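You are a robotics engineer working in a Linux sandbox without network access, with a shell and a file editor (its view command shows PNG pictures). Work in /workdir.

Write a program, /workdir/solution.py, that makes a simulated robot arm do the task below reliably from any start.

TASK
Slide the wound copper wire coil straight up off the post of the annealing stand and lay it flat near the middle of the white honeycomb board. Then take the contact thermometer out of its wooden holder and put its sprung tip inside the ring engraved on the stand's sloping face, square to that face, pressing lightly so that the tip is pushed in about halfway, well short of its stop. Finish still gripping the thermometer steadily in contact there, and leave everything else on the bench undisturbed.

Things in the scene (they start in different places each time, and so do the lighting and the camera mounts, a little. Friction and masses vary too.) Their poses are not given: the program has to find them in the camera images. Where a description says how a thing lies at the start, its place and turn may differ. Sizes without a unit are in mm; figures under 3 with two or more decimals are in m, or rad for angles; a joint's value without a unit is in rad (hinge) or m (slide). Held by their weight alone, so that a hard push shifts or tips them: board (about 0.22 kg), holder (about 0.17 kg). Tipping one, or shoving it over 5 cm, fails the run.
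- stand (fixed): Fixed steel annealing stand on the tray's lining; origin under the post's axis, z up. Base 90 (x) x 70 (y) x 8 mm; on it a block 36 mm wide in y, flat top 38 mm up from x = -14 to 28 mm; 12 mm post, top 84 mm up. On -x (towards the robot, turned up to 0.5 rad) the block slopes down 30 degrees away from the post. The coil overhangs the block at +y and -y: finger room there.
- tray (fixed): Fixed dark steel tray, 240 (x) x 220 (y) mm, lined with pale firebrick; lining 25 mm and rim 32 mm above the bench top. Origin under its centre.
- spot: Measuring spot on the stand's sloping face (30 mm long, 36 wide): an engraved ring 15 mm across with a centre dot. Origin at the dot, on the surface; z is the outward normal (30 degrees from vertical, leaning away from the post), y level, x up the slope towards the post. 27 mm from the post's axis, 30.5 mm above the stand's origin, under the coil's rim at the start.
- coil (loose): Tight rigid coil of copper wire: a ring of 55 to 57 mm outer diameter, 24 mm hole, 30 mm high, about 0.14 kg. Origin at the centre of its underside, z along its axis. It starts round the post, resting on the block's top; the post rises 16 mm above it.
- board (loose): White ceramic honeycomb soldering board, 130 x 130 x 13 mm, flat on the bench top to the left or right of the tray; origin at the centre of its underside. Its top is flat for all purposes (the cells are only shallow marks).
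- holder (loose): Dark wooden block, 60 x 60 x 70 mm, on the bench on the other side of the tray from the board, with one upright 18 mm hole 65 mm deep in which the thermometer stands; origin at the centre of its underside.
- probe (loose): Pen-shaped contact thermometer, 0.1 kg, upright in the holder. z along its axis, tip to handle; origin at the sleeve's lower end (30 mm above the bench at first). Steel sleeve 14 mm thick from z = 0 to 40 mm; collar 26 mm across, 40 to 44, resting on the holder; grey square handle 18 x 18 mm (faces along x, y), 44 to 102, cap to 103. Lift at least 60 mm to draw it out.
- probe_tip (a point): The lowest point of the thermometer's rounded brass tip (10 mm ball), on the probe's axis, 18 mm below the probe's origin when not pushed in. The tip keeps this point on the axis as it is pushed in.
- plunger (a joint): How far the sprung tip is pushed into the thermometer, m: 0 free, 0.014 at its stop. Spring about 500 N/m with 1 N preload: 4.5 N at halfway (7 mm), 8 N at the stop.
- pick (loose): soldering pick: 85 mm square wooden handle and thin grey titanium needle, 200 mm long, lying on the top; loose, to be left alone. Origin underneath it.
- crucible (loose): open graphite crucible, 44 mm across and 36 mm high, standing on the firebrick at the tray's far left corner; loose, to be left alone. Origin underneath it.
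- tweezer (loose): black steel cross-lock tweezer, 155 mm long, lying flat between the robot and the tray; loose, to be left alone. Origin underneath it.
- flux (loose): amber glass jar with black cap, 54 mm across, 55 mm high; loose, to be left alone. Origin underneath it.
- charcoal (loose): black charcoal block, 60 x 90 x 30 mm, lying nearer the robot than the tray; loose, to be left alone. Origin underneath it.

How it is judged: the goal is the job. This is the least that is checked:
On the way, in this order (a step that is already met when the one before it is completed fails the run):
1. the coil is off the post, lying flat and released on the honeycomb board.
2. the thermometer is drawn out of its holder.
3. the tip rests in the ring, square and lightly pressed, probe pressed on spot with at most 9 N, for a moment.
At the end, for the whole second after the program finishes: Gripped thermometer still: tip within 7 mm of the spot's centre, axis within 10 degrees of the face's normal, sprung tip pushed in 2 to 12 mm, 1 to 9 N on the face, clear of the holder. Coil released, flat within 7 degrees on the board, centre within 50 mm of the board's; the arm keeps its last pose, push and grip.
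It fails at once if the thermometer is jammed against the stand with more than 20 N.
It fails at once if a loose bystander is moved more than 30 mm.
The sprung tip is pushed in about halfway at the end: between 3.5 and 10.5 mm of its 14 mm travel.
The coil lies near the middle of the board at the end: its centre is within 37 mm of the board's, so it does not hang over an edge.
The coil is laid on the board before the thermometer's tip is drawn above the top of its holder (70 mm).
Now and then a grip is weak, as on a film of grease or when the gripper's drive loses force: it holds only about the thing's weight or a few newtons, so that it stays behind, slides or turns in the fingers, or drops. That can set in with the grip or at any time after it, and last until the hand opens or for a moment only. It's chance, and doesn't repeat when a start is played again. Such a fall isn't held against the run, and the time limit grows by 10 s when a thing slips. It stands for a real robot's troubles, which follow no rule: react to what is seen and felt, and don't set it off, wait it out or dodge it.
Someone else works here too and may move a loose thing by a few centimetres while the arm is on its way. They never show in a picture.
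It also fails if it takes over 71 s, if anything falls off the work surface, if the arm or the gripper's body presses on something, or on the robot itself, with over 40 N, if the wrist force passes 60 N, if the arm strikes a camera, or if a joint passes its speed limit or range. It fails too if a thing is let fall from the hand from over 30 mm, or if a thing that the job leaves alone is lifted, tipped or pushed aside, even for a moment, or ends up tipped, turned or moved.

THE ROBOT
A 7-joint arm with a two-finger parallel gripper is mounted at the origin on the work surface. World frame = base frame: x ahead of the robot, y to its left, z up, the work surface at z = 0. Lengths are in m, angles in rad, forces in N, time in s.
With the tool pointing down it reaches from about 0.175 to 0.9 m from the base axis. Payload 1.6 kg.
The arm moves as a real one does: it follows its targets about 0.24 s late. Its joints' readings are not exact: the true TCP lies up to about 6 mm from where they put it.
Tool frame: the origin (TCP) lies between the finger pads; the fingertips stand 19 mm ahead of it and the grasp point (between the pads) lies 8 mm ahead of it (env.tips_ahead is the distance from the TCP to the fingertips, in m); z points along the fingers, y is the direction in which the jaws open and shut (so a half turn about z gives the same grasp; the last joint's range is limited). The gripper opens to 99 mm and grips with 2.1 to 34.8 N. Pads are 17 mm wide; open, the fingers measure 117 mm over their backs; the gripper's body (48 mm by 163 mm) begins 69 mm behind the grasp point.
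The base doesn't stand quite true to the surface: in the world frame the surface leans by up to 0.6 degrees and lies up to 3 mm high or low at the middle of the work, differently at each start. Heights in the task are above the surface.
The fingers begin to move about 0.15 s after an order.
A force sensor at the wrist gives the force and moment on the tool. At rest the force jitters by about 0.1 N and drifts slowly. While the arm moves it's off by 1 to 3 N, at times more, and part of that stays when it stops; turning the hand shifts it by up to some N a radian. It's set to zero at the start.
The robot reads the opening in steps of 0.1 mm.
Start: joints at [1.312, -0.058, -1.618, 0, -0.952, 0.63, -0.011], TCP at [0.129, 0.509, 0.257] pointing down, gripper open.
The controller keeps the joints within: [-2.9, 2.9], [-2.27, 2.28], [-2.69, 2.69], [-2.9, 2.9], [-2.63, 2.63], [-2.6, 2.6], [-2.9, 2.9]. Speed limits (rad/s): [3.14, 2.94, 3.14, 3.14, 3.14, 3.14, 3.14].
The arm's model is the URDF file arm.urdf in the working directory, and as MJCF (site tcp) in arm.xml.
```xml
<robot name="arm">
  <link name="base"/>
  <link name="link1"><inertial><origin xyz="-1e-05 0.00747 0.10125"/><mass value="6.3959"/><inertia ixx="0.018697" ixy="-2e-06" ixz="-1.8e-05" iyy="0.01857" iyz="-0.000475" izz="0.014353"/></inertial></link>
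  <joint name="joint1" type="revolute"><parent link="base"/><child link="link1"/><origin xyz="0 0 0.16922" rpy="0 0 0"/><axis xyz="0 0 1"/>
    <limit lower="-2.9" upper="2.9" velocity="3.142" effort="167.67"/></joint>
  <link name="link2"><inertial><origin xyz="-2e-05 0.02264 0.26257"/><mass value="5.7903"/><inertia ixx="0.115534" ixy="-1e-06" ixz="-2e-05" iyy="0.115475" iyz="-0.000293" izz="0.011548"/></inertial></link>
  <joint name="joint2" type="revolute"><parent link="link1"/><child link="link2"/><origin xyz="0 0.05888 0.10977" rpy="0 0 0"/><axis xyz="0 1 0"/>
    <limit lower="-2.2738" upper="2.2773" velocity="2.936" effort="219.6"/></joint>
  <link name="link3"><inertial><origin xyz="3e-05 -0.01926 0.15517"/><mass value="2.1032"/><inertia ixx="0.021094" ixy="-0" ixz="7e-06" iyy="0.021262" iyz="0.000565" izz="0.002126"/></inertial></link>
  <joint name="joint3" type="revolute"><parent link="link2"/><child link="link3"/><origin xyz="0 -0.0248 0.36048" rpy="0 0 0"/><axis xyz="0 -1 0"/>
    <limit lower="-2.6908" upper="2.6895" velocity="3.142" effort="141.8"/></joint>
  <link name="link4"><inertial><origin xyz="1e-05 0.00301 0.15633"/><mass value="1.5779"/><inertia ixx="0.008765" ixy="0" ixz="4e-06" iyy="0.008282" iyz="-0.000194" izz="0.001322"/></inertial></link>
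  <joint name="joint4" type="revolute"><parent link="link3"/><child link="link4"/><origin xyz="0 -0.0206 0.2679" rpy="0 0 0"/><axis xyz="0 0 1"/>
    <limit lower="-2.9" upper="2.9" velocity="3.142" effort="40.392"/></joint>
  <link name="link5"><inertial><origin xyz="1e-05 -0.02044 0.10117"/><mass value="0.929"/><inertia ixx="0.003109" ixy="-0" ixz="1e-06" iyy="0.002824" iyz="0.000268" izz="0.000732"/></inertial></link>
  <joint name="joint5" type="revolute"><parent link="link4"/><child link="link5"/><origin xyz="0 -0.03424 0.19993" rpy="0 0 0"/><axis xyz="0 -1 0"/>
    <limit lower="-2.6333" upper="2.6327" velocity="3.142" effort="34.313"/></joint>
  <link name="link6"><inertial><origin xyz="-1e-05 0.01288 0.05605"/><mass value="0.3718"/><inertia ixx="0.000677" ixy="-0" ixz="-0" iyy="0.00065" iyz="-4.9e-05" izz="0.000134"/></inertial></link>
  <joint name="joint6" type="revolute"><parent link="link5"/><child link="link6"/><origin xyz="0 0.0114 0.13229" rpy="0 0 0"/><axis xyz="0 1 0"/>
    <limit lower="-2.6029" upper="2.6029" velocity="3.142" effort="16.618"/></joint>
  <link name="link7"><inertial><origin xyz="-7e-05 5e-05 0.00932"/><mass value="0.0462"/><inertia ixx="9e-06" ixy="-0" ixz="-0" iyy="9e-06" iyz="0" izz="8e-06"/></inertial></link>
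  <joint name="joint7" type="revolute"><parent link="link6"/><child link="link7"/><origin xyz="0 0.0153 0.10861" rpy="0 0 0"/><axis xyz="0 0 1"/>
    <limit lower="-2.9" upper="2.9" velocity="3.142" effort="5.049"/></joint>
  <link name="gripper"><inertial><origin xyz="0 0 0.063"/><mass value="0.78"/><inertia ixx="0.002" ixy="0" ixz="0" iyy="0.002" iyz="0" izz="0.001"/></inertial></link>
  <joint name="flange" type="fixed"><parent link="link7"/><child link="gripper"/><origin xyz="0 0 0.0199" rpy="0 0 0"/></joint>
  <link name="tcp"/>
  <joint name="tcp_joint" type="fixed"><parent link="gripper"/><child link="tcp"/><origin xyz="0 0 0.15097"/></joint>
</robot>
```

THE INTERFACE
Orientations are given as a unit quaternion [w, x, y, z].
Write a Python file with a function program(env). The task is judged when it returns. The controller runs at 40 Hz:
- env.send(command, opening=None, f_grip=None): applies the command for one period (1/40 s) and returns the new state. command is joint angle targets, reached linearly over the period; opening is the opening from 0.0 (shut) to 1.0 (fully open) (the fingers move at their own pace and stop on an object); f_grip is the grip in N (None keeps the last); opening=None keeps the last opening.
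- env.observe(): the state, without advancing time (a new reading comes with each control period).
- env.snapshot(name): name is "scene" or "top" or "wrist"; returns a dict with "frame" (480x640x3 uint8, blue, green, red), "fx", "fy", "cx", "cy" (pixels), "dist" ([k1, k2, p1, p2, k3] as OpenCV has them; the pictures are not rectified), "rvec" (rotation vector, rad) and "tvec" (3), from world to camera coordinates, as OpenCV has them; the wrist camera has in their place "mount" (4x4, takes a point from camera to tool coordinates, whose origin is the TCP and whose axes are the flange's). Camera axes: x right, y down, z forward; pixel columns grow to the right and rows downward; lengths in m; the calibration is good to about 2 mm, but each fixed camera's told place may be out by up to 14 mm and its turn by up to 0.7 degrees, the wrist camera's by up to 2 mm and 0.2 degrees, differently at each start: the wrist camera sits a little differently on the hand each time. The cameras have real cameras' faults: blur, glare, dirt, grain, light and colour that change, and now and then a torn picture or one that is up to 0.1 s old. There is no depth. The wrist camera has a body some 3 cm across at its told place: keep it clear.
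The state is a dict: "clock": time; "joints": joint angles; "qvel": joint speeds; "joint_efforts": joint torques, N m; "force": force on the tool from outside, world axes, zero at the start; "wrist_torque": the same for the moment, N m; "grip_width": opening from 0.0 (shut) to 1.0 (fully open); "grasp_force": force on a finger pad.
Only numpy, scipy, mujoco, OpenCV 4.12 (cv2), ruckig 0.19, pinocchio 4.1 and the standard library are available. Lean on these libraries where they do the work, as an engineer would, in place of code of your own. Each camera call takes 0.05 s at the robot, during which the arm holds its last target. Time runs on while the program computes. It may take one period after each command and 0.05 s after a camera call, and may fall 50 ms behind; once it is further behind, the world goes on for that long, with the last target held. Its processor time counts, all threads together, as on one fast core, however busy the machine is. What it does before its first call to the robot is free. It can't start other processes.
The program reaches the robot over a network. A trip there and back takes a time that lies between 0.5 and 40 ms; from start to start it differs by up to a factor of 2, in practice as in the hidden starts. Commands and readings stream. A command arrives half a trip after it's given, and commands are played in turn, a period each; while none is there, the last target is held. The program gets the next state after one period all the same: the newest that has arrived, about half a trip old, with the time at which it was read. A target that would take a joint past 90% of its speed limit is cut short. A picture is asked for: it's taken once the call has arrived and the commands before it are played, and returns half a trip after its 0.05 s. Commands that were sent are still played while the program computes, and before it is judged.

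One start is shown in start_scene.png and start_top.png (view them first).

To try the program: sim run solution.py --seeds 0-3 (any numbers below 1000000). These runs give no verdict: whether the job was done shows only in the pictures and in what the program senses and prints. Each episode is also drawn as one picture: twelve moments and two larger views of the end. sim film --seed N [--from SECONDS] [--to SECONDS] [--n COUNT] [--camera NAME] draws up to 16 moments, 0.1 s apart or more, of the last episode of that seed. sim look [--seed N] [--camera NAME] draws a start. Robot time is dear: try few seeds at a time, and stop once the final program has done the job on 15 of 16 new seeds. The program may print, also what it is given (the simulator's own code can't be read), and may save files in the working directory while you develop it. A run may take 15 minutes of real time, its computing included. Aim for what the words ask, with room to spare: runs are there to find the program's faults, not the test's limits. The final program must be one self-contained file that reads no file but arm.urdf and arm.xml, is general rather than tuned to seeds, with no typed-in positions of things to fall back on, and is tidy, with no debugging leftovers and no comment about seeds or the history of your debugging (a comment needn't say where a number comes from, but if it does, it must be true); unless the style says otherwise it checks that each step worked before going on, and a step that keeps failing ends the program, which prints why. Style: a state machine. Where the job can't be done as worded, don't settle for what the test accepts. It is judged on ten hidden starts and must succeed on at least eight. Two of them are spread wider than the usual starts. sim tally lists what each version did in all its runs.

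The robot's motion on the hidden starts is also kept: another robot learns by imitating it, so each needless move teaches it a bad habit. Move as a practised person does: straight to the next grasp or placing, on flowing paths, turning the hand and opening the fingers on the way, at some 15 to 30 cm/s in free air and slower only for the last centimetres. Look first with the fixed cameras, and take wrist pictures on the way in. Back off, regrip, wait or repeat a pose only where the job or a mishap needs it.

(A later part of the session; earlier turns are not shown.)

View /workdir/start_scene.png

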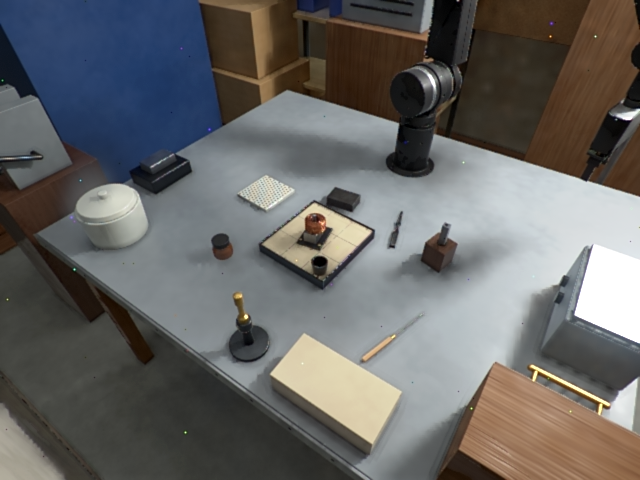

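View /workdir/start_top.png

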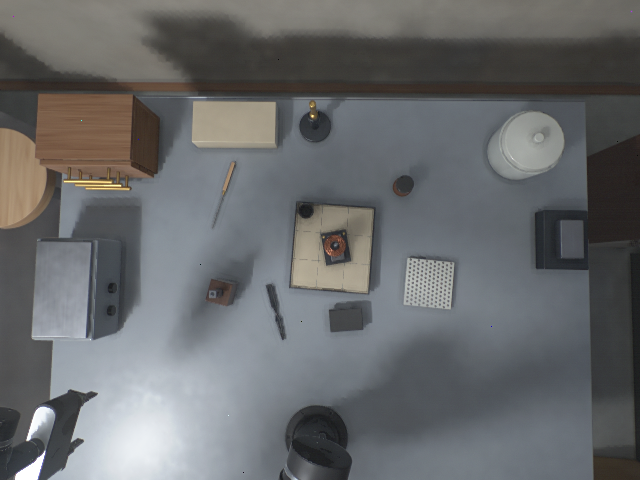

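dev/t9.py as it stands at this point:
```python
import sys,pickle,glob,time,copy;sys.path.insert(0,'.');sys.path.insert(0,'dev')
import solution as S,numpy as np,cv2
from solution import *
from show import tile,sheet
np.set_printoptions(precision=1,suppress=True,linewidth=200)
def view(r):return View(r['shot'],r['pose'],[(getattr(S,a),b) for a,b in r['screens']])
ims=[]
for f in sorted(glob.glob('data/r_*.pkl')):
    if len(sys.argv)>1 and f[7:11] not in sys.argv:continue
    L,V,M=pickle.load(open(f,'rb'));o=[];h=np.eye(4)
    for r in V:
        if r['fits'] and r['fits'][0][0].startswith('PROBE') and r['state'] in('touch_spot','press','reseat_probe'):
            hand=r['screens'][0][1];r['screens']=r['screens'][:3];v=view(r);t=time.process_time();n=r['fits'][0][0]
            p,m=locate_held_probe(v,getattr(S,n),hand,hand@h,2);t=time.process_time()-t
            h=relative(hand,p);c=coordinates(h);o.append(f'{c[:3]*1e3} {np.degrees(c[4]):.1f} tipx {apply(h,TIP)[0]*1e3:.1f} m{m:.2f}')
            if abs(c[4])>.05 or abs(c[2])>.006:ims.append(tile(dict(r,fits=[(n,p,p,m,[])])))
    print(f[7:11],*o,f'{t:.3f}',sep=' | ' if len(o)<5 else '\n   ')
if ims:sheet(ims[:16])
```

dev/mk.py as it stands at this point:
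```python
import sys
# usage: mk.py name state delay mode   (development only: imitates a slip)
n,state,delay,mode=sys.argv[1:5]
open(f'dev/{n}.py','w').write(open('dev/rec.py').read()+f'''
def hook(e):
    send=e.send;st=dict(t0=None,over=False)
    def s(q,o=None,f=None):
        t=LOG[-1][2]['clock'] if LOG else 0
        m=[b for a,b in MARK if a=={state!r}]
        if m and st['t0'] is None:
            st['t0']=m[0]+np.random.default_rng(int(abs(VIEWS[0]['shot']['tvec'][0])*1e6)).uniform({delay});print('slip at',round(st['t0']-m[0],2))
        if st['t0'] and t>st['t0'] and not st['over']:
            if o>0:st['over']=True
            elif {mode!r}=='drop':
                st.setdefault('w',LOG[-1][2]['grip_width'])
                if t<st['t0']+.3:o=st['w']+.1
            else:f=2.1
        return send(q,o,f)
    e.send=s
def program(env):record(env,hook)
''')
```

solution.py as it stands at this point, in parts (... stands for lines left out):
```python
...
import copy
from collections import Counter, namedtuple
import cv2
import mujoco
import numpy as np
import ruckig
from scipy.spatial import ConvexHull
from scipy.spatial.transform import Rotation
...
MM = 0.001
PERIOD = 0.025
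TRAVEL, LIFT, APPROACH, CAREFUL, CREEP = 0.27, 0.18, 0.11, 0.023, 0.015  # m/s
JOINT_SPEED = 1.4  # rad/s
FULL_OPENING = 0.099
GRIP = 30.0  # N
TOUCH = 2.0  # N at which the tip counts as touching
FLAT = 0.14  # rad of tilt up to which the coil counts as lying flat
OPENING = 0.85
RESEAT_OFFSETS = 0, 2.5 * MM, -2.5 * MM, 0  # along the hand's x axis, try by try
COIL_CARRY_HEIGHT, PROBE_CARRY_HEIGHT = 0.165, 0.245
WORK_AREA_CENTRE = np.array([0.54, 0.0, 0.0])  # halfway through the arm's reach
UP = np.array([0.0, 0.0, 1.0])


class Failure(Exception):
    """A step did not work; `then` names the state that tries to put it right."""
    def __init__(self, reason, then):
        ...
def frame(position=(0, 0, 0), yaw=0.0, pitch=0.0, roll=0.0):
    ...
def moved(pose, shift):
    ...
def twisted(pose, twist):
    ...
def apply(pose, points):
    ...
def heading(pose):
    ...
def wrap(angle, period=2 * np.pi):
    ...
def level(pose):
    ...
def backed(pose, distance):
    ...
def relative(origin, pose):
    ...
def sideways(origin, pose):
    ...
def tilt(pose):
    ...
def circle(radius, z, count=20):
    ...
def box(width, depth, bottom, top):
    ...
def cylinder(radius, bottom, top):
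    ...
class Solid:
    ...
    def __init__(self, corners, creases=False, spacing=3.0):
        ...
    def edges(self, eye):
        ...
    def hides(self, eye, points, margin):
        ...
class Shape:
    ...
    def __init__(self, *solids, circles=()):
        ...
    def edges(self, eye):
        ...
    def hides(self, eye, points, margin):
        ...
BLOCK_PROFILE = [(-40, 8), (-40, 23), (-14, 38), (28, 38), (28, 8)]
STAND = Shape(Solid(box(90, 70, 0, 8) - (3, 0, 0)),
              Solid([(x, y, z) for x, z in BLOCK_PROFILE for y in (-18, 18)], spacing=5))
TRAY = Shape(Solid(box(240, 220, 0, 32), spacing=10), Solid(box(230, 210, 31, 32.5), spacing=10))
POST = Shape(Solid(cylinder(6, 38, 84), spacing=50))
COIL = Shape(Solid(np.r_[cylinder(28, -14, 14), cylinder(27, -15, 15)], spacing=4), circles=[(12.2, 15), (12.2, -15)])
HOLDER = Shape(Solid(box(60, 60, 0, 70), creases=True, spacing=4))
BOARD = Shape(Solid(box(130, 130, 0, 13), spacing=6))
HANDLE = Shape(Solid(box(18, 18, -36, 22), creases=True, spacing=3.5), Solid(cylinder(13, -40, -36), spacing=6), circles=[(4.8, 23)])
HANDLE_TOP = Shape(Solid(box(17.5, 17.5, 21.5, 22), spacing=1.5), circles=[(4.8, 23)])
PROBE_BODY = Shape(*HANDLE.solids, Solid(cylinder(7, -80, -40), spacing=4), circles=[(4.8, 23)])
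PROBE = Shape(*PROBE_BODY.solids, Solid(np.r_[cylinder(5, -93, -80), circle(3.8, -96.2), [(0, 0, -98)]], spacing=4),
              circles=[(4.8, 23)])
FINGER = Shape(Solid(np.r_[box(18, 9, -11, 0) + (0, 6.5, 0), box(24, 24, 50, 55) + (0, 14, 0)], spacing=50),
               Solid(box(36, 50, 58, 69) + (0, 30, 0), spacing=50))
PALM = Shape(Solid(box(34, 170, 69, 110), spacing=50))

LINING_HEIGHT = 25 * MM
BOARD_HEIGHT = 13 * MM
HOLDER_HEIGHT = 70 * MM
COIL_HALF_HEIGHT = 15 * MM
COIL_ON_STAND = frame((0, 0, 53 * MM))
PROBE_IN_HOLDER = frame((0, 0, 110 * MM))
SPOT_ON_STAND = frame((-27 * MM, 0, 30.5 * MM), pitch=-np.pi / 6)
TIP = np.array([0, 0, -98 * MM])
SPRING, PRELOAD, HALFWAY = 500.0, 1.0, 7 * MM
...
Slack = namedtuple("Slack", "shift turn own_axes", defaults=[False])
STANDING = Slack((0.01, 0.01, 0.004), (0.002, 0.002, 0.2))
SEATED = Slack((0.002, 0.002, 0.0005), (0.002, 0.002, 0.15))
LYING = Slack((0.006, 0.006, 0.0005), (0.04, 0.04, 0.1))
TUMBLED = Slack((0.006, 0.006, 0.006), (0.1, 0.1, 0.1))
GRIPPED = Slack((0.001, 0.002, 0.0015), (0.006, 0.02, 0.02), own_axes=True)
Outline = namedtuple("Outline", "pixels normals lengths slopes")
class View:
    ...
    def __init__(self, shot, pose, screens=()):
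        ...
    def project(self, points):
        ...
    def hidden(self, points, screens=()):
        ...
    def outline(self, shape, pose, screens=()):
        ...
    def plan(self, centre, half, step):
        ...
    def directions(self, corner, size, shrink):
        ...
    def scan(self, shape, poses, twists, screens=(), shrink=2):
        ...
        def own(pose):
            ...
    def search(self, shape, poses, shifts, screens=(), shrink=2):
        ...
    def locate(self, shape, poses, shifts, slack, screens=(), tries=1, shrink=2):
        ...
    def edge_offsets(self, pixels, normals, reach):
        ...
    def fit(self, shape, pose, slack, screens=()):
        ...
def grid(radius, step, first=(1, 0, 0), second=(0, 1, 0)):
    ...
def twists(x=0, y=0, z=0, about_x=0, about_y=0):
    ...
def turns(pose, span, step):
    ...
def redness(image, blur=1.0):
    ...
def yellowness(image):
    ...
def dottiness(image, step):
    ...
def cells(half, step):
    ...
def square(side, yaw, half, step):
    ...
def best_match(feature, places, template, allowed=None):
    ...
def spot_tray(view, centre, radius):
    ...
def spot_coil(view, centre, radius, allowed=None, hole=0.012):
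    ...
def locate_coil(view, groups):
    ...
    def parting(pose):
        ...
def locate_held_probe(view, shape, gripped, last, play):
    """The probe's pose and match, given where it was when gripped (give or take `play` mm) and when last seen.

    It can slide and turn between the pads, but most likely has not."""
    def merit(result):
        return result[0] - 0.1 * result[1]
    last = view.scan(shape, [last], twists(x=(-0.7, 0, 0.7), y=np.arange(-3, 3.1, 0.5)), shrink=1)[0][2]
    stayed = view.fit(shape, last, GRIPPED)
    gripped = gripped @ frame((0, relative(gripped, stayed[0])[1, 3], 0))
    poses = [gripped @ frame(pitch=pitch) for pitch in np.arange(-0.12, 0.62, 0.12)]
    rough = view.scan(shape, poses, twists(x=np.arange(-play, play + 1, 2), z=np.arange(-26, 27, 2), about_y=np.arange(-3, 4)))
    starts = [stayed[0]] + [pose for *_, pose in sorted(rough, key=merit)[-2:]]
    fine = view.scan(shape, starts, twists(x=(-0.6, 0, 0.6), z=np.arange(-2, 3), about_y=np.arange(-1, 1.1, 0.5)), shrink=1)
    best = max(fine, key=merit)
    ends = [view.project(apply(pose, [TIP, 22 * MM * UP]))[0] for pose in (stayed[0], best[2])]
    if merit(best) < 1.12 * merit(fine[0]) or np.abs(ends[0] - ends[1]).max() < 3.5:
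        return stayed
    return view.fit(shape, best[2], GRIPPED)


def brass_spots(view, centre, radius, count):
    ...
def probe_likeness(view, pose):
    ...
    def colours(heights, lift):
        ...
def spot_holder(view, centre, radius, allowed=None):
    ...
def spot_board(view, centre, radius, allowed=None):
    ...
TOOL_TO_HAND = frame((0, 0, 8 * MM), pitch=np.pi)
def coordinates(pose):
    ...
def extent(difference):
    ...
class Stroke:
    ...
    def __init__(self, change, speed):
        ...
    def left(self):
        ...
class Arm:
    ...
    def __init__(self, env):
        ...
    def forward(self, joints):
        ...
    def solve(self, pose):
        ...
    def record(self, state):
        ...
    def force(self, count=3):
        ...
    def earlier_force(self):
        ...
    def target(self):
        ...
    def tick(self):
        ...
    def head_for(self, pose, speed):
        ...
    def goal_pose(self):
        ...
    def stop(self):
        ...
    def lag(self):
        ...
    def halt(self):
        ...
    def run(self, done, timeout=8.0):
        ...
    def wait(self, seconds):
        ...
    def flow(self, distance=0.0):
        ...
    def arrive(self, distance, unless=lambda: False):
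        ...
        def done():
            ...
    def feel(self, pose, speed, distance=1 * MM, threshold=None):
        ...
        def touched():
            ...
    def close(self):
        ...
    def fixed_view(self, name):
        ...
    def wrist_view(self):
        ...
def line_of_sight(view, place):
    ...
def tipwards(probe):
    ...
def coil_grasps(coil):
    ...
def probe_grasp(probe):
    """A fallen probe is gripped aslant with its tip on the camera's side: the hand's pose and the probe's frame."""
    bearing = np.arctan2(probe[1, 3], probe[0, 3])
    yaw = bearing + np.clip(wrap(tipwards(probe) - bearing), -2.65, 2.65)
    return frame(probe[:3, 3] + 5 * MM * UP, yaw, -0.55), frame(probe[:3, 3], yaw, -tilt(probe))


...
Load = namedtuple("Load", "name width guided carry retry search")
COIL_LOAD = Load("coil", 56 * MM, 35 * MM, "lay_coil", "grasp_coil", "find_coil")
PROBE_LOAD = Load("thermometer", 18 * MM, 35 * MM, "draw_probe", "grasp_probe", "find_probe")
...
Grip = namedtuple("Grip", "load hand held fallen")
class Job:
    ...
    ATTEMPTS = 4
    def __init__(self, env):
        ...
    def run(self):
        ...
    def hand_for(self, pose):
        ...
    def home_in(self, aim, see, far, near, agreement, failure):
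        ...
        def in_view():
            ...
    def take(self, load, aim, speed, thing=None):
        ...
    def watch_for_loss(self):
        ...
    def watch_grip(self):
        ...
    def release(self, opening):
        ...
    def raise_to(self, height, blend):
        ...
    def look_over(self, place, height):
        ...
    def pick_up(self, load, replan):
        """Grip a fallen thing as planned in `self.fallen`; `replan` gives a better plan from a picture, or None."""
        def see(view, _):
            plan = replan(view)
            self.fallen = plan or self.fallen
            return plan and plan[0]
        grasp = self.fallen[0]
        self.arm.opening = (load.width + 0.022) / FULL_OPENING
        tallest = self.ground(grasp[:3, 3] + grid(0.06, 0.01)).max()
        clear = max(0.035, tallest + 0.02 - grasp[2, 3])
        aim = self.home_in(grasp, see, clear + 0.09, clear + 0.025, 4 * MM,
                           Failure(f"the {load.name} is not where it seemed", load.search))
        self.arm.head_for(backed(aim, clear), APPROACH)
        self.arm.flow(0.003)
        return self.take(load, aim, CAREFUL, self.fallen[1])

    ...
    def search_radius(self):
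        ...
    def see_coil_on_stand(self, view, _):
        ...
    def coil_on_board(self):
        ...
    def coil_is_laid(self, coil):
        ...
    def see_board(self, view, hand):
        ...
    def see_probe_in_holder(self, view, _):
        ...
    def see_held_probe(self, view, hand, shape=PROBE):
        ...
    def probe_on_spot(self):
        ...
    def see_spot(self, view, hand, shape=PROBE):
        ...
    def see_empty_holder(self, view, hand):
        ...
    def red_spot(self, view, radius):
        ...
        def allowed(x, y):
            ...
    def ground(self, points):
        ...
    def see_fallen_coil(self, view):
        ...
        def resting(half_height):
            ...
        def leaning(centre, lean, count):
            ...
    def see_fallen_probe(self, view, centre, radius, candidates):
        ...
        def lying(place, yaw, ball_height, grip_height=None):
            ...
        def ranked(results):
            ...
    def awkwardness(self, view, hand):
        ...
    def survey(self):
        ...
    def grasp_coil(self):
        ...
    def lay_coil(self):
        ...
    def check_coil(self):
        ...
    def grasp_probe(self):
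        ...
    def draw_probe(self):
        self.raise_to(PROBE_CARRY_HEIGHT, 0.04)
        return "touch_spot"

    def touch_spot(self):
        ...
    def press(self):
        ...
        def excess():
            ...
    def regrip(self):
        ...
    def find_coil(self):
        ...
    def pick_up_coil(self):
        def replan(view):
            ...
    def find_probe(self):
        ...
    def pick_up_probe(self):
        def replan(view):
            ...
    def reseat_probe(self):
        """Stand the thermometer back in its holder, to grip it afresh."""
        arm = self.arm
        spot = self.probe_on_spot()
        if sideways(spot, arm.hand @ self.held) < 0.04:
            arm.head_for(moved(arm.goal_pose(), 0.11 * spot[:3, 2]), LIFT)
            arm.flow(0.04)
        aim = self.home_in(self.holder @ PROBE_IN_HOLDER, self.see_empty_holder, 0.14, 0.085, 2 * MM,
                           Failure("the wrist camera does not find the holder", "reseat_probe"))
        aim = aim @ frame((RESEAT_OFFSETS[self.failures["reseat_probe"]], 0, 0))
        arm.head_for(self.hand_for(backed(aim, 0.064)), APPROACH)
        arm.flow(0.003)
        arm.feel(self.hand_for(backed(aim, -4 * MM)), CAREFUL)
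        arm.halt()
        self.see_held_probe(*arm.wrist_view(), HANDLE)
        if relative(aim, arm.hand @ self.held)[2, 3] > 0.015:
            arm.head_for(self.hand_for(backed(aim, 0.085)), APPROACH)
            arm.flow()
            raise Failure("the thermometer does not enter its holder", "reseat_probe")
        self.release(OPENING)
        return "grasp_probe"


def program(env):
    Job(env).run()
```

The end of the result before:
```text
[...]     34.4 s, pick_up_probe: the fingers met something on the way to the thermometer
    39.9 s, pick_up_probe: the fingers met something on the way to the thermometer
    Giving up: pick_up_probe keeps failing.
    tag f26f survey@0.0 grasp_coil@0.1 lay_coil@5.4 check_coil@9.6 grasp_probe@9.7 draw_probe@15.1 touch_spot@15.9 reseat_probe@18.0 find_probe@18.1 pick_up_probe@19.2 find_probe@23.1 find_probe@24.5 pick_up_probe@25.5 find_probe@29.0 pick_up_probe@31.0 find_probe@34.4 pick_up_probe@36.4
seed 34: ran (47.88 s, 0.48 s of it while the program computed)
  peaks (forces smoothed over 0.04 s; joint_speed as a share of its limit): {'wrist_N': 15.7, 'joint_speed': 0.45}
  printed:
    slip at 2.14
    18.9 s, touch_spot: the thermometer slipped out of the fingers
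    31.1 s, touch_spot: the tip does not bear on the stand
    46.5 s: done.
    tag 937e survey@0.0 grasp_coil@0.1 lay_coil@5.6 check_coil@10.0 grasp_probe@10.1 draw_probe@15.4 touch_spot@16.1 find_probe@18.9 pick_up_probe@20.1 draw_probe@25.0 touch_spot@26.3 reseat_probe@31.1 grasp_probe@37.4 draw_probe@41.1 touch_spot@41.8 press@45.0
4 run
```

```bash
cd /workdir; python dev/show.py dd45:25:44 f26f:19:24; sim film --seed 33 --from 21 --to 23.2 --n 4 --camera wrist;  sim film --seed 31 --from 33 --to 38 --n 8 --camera wrist
```

View /workdir/pics/z.png

```text
dd45 26.56 PROBE [476.9   7.2 232.4] [-15.2 -48.5  -0.2] 0.49 | STAND [639.2 -31.8  26.2] [-15.3   0.   -0. ] 0.00 |
dd45 27.2 PROBE [533.7  -4.  199. ] [-15.9 -30.5   0.6] 0.50 | STAND [637.4 -33.4  26.2] [-15.6  -0.   -0. ] 0.88 |
dd45 27.44 PROBE [543.9  -6.3 180.2] [-16.2 -30.2   0.9] 0.50 | STAND [638.3 -33.3  27. ] [-15.5  -0.   -0. ] 0.73 |
dd45 32.19 PROBE [ 552.5 -238.7  244.1] [ 2.  -3.7 -0.2] 0.59 | HOLDER [ 559.1 -268.4    1.5] [ 3.3 -0.   0. ] 1.00 |
dd45 32.54 PROBE [ 558.2 -264.1  232.1] [ 3.5 -0.9  0.2] 0.66 | HOLDER [ 559.7 -266.9    0.5] [ 3. -0. -0.] 1.00 |
dd45 34.51 HANDLE [ 558.8 -267.3  148.9] [ 2.8  0.1 -0.1] 0.73 |
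dd45 35.38 PROBE [ 560.3 -266.6  190.2] [ 3.   1.5 -0.1] 0.41 | HOLDER [ 561.9 -266.4   -0. ] [ 3.9 -0.  -0. ] 0.94 |
dd45 35.72 PROBE [ 560.9 -266.6  194.5] [3.  0.1 0.2] 0.40 | HOLDER [ 562.  -266.5    0.5] [ 3.8 -0.  -0. ] 0.94 |
dd45 37.14 HANDLE [ 564.  -266.5  160.1] [ 3.8 -0.1 -0. ] 0.51 |
dd45 37.92 PROBE [ 564.9 -266.2  188.8] [ 3.7 -0.   0. ] 0.48 | HOLDER [ 561.9 -266.4   -0.1] [ 3.7 -0.  -0. ] 0.96 |
dd45 38.26 PROBE [ 563.2 -265.8  194.4] [3.7 0.  0.1] 0.41 | HOLDER [ 562.  -266.4    0.4] [ 3.8 -0.  -0. ] 0.92 |
dd45 39.65 HANDLE [ 558.8 -267.1  160.1] [ 3.7 -0.1 -0. ] 0.53 |
dd45 40.42 PROBE [ 559.1 -266.6  188.5] [ 3.9 -0.2 -0. ] 0.42 | HOLDER [ 561.9 -266.4    0.4] [ 3.8 -0.  -0. ] 0.97 |
dd45 40.77 PROBE [ 559.2 -266.   195. ] [ 3.9 -0.  -0. ] 0.40 | HOLDER [ 562.2 -266.5    0.3] [ 3.8 -0.  -0. ] 0.95 |
dd45 42.19 HANDLE [ 561.7 -266.6  160.3] [ 3.9 -0.  -0.1] 0.40 |
f26f 19.15 PROBE [386.1 -84.4  11.2] [-158.5  -87.1  179.3] 0.37 |
f26f 20.63 PROBE [381.  -83.   11.2] [-148.3  -86.9  165.4] 0.49 |
f26f 21.21 PROBE [380.8 -82.3  11.1] [-152.3  -87.3  169.5] 0.51 |
picture: /workdir/pics/part_2_33.png
picture: /workdir/pics/part_3_31.png
```

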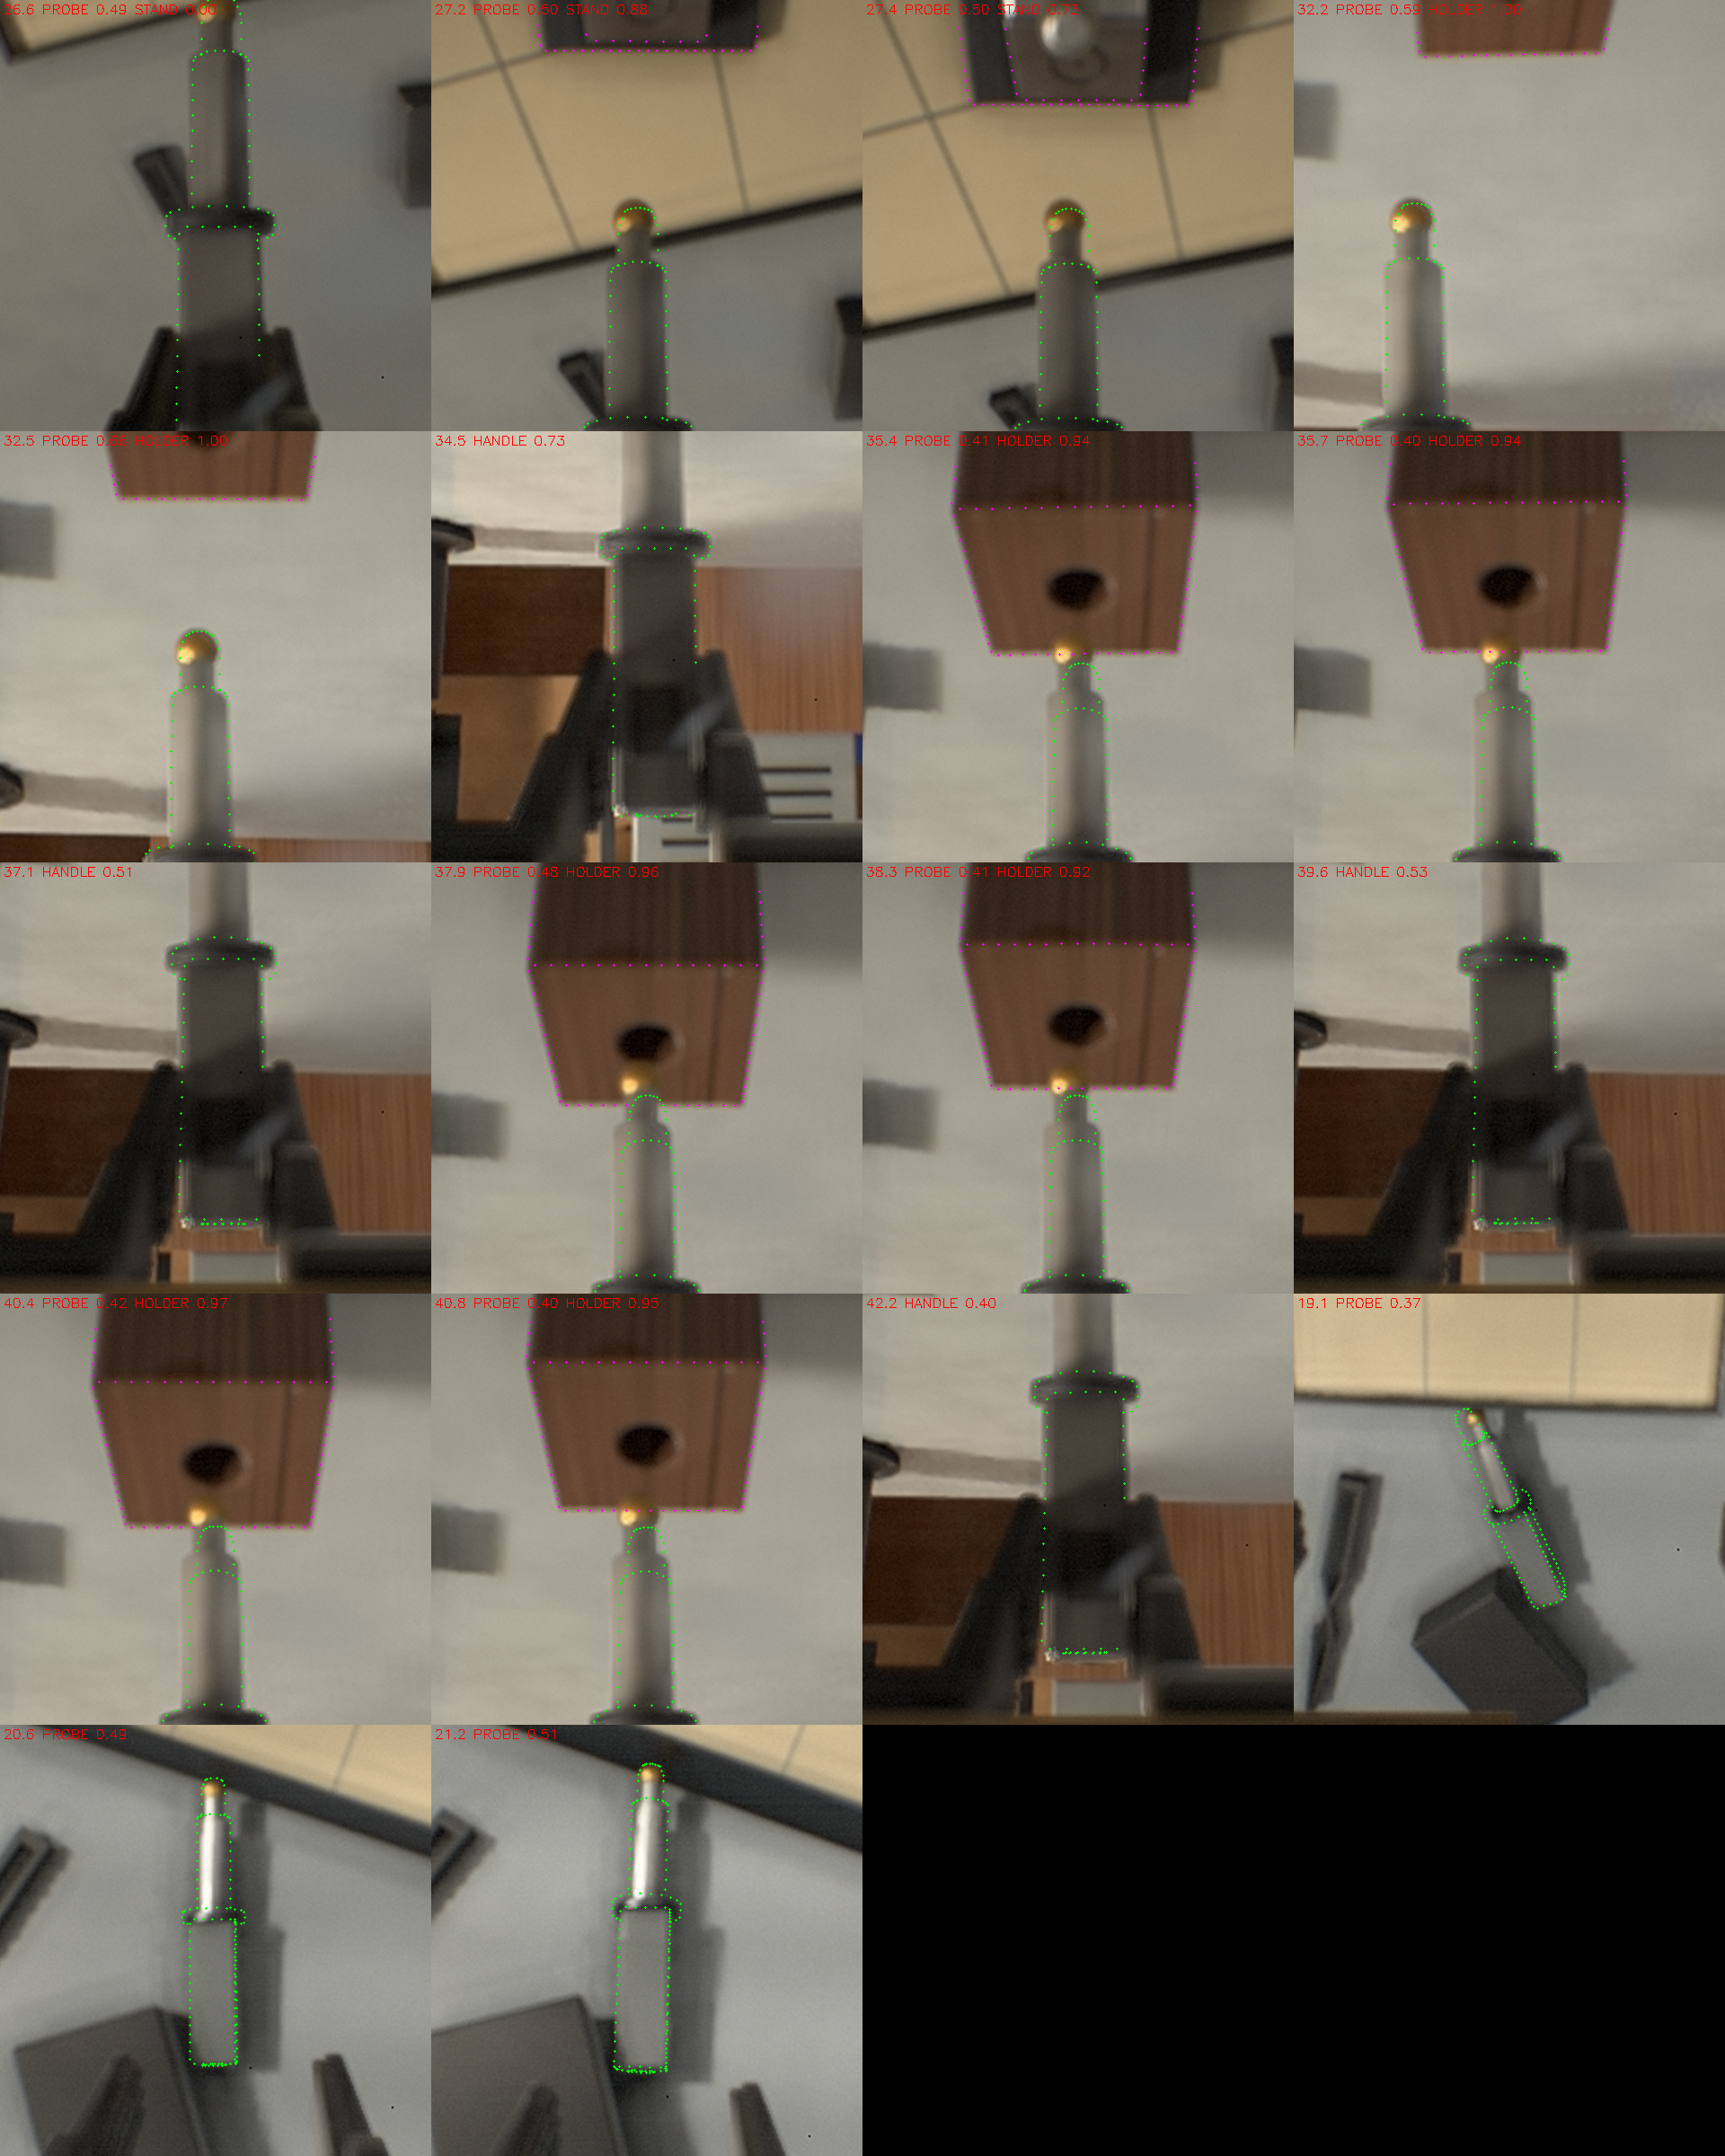

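```bash
cd /workdir; python - <<'E'
s=open('solution.py').read()
def rep(a,b):
    global s
    assert s.count(a)==1,(s.count(a),a)
    s=s.replace(a,b)
def between(a,b,new):
    global s
    i=s.index(a);j=s.index(b,i);s=s[:i]+new+s[j:]
rep("RESEAT_OFFSETS = 0, 2.5 * MM, -2.5 * MM, 0  # along the hand's x axis, try by try\n","")
between("        aim = aim @ frame((RESEAT","\n\ndef program(",'''        height = 0.064
        # The camera judges the tip's place least well along x, so that is where the hand feels for the hole.
        for offset in np.array([0, 2.5, -2.5, 5, -5]) * MM:
            arm.head_for(self.hand_for(aim @ frame((offset, 0, height))), APPROACH)
            arm.flow(0.001)
            arm.feel(self.hand_for(aim @ frame((offset, 0, -4 * MM))), CAREFUL)
            arm.halt()
            height = relative(aim, arm.hand @ self.held)[2, 3] + 9 * MM
            if height < 18 * MM:
                self.release(OPENING)
                return "grasp_probe"
            arm.head_for(self.hand_for(aim @ frame((offset, 0, height))), APPROACH)
            arm.arrive(2 * MM)
        raise Failure("the thermometer does not enter its holder", "reseat_probe")
''')
rep('''        self.raise_to(PROBE_CARRY_HEIGHT, 0.04)
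        return "touch_spot"''','''        self.raise_to(PROBE_CARRY_HEIGHT, 0.04)
        return "touch_spot" if self.grip.fallen is None else "reseat_probe"''')
rep("return frame(probe[:3, 3] + 5 * MM * UP, yaw, -0.55)","return frame(backed(probe, -12 * MM)[:3, 3] + 5 * MM * UP, yaw, -0.55)")
rep("(load.width + 0.022) / FULL","(load.width + 0.02) / FULL")
rep('''PROBE = Shape(*PROBE_BODY.solids, Solid(np.r_[cylinder(5, -93, -80), circle(3.8, -96.2), [(0, 0, -98)]], spacing=4),
              circles=[(4.8, 23)])''','''BALL = Solid(np.vstack([circle(5 * np.cos(angle), 5 * np.sin(angle) - 93, 12) for angle in np.linspace(-1.3, 1.3, 6)]))
PROBE = Shape(*PROBE_BODY.solids, Solid(cylinder(4.2, -90, -80), spacing=5), BALL, circles=[(4.8, 23)])''')
rep("np.arange(-0.12, 0.62, 0.12)","np.arange(-0.24, 0.62, 0.12)")
rep("        if sideways(spot, arm.hand @ self.held) < 0.04:","        if np.linalg.norm(relative(spot, arm.hand @ self.held)[:3, 3]) < 0.08:")
open('solution.py','w').write(s)
E
python dev/t9.py | grep '|.*|' | cut -c1-150 | head -12; python dev/mk.py dp touch_spot 0.5,2.5 drop;  python dev/mk.py dc lay_coil 0.7,1.9 drop; sim run dev/dp.py --seeds 31,33,35,36 | grep -v drawn;  sim run dev/dc.py --seeds 22,37,38,39 | grep -v drawn
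```

```text
0afa | [ 0.1 -0.9 -0.4] 0.5 tipx -0.9 m0.62 | [ 0.1 -0.8 -0.7] 0.8 tipx -1.3 m0.55 | [ 0.1 -0.8 -0.8] 1.3 tipx -2.0 m0.52 | 0.033
0de8 | [-0.4 -0.8  0.2] -0.5 tipx 0.3 m0.64 | [-0.3 -1.   0.3] -0.4 tipx 0.4 m0.53 | [-0.3 -0.7  0.5] 0.2 tipx -0.6 m0.66 | 0.033
13f9 | [-1.  -0.4 -0. ] 0.4 tipx -1.7 m0.54 | [-1.5 -0.3 -0.7] 0.6 tipx -2.5 m0.58 | [-2.  -0.4 -1.4] 1.1 tipx -3.8 m0.55 | 0.038
185b | [-0.3 -0.4 -0.3] -0.5 tipx 0.6 m0.58 | [-0.7 -0.5 -0.9] -0.6 tipx 0.3 m0.63 | [-0.8 -0.4 -0.9] -0.2 tipx -0.5 m0.66 | 0.038
1c4d | [-2.4 -0.4  0.7] -3.2 tipx 3.0 m0.46 | [-2.4 -0.2  0.7] -3.1 tipx 3.0 m0.49 | [-2.5 -0.1  0.7] -2.7 tipx 2.1 m0.50 | 0.040
2753 | [-1.1 -0.6  0.1] 0.2 tipx -1.4 m0.54 | [-1.6 -0.6 -0.2] -0.2 tipx -1.3 m0.60 | [-2.  -0.7 -0.8] -0.1 tipx -1.9 m0.61 | 0.038
2daa | [-0.9 -0.1  0.5] -0.3 tipx -0.4 m0.53 | [-1.3 -0.1  0.2] -0.5 tipx -0.4 m0.57 | [-1.9  0.   0.2] 0.2 tipx -2.3 m0.66 | 0.033
4453 | [ 0.5  1.  -0.5] 0.9 tipx -1.0 m0.67 | [ 0.4  1.1 -0.7] 1.4 tipx -2.0 m0.64 | [ 0.3  1.2 -0.9] 1.6 tipx -2.5 m0.64 | 0.034
4bc6 | [-1.   0.7 -0.5] 1.0 tipx -2.7 m0.53 | [-1.5  0.8 -1.2] 1.1 tipx -3.5 m0.56 | [-2.4  1.  -1.1] 1.7 tipx -5.3 m0.59 | 0.034
9957 | [-0.8  0.3  0. ] 0.1 tipx -0.9 m0.51 | [-1.2  0.3  0.1] -0.5 tipx -0.5 m0.58 | [-2.6  0.6 -5.6] 1.3 tipx -4.8 m0.57 | 0.040
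9b35 | [-0.7  0.3 -0.1] -0.2 tipx -0.3 m0.59 | [-1.4  0.6 -0.4] -0.8 tipx -0.0 m0.61 | [-1.6  0.9 -0.5] -0.8 tipx -0.2 m0.54 | 0.038
bac0 | [-0.5  0.4 -0.6] 0.1 tipx -0.6 m0.56 | [-0.5  0.4 -1.3] 0.4 tipx -1.2 m0.59 | [-0.7  0.6 -1.5] 0.7 tipx -1.9 m0.59 | 0.033
seed 31: ran (42.31 s, 0.42 s of it while the program computed)
  peaks (forces smoothed over 0.04 s; joint_speed as a share of its limit): {'wrist_N': 16.34, 'joint_speed': 0.48}; upsets: ['board was moved 18 mm at 7.1 s']
  printed:
    slip at 1.79
    18.2 s, touch_spot: the thermometer slipped out of the fingers
    41.0 s: done.
    tag dd45 survey@0.0 grasp_coil@0.1 lay_coil@5.4 check_coil@9.7 grasp_probe@9.8 draw_probe@15.1 touch_spot@15.8 find_probe@18.2 pick_up_probe@19.4 draw_probe@24.2 reseat_probe@25.4 grasp_probe@31.5 draw_probe@35.2 touch_spot@35.9 press@39.3
seed 33: ran (38.65 s, 1.23 s of it while the program computed)
  peaks (forces smoothed over 0.04 s; joint_speed as a share of its limit): {'wrist_N': 13.46, 'joint_speed': 0.45}; upsets: ['board was moved 18 mm at 7.0 s']
  printed:
    slip at 1.51
    17.8 s, touch_spot: the thermometer has shifted in the fingers
    17.8 s, reseat_probe: the thermometer slipped out of the fingers
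    23.1 s, pick_up_probe: the fingers met something on the way to the thermometer
    27.8 s, pick_up_probe: the fingers met something on the way to the thermometer
    32.6 s, pick_up_probe: the fingers met something on the way to the thermometer
    37.3 s, pick_up_probe: the fingers met something on the way to the thermometer
    Giving up: pick_up_probe keeps failing.
    tag f26f survey@0.0 grasp_coil@0.1 lay_coil@5.4 check_coil@9.6 grasp_probe@9.7 draw_probe@14.8 touch_spot@15.6 reseat_probe@17.8 find_probe@17.8 pick_up_probe@19.0 find_probe@23.1 pick_up_probe@24.4 find_probe@27.8 pick_up_probe@29.1 find_probe@32.6 pick_up_probe@33.9
seed 35: ran (40.95 s, 0.56 s of it while the program computed)
  peaks (forces smoothed over 0.04 s; joint_speed as a share of its limit): {'wrist_N': 15.87, 'joint_speed': 0.48}; upsets: ['board was moved 22 mm at 1.5 s']
  printed:
    slip at 1.28
    17.8 s, touch_spot: the thermometer has shifted in the fingers
    17.8 s, reseat_probe: the thermometer slipped out of the fingers
    39.6 s: done.
    tag 0e99 survey@0.0 grasp_coil@0.1 lay_coil@5.4 check_coil@9.9 grasp_probe@9.9 draw_probe@15.2 touch_spot@15.9 reseat_probe@17.8 find_probe@17.8 pick_up_probe@19.0 draw_probe@23.6 reseat_probe@24.9 grasp_probe@31.1 draw_probe@34.6 touch_spot@35.4 press@38.4
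seed 36: ran (38.68 s, 2.07 s of it while the program computed)
  peaks (forces smoothed over 0.04 s; joint_speed as a share of its limit): {'wrist_N': 15.88, 'joint_speed': 0.45}
  printed:
    slip at 1.4
    17.2 s, touch_spot: the thermometer has shifted in the fingers
    17.4 s, reseat_probe: the thermometer slipped out of the fingers
    22.8 s, pick_up_probe: the fingers met something on the way to the thermometer
    27.7 s, pick_up_probe: the fingers met something on the way to the thermometer
    32.5 s, pick_up_probe: the fingers met something on the way to the thermometer
    37.4 s, pick_up_probe: the fingers met something on the way to the thermometer
    Giving up: pick_up_probe keeps failing.
    tag dacf survey@0.0 grasp_coil@0.1 lay_coil@5.4 check_coil@9.5 grasp_probe@9.6 draw_probe@14.7 touch_spot@15.4 reseat_probe@17.2 find_probe@17.4 pick_up_probe@18.6 find_probe@22.8 pick_up_probe@24.1 find_probe@27.7 pick_up_probe@29.0 find_probe@32.5 pick_up_probe@33.7
4 run
seed 22: ran (30.45 s, 0.42 s of it while the program computed)
  peaks (forces smoothed over 0.04 s; joint_speed as a share of its limit): {'wrist_N': 18.21, 'joint_speed': 0.44}
  printed:
    slip at 1.54
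    7.6 s, lay_coil: the coil slipped out of the fingers
    29.1 s: done.
    tag 2e74 survey@0.0 grasp_coil@0.1 lay_coil@5.2 find_coil@7.6 pick_up_coil@8.6 lay_coil@13.0 check_coil@17.9 grasp_probe@18.0 draw_probe@23.3 touch_spot@24.0 press@27.4
seed 37: ran (29.73 s, 0.62 s of it while the program computed)
  peaks (forces smoothed over 0.04 s; joint_speed as a share of its limit): {'wrist_N': 18.33, 'joint_speed': 0.19}
  printed:
    slip at 0.75
    6.9 s, lay_coil: the coil slipped out of the fingers
    18.3 s, lay_coil: the coil does not touch the board
    23.4 s, lay_coil: the coil does not touch the board
    28.4 s, lay_coil: the coil does not touch the board
    Giving up: lay_coil keeps failing.
    tag dd56 survey@0.0 grasp_coil@0.1 lay_coil@5.6 find_coil@6.9 pick_up_coil@8.0 lay_coil@12.2 lay_coil@18.3 lay_coil@23.4
seed 38: ran (29.55 s, 0.33 s of it while the program computed)
  peaks (forces smoothed over 0.04 s; joint_speed as a share of its limit): {'wrist_N': 14.16, 'joint_speed': 0.34}; upsets: ['board was moved 34 mm at 1.8 s']
  printed:
    slip at 1.46
    7.7 s, lay_coil: the coil slipped out of the fingers
    28.2 s: done.
    tag 7c04 survey@0.0 grasp_coil@0.1 lay_coil@5.6 find_coil@7.7 pick_up_coil@8.8 lay_coil@12.9 check_coil@17.7 grasp_probe@17.8 draw_probe@22.8 touch_spot@23.5 press@26.6
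seed 39: ran (31.03 s, 0.45 s of it while the program computed)
  peaks (forces smoothed over 0.04 s; joint_speed as a share of its limit): {'wrist_N': 11.3, 'joint_speed': 0.45}
  printed:
    slip at 0.76
    6.8 s, lay_coil: the coil slipped out of the fingers
    29.7 s: done.
    tag cc93 survey@0.0 grasp_coil@0.1 lay_coil@5.4 find_coil@6.8 pick_up_coil@7.8 lay_coil@13.2 check_coil@18.7 grasp_probe@18.8 draw_probe@23.9 touch_spot@24.6 press@28.0
4 run
```

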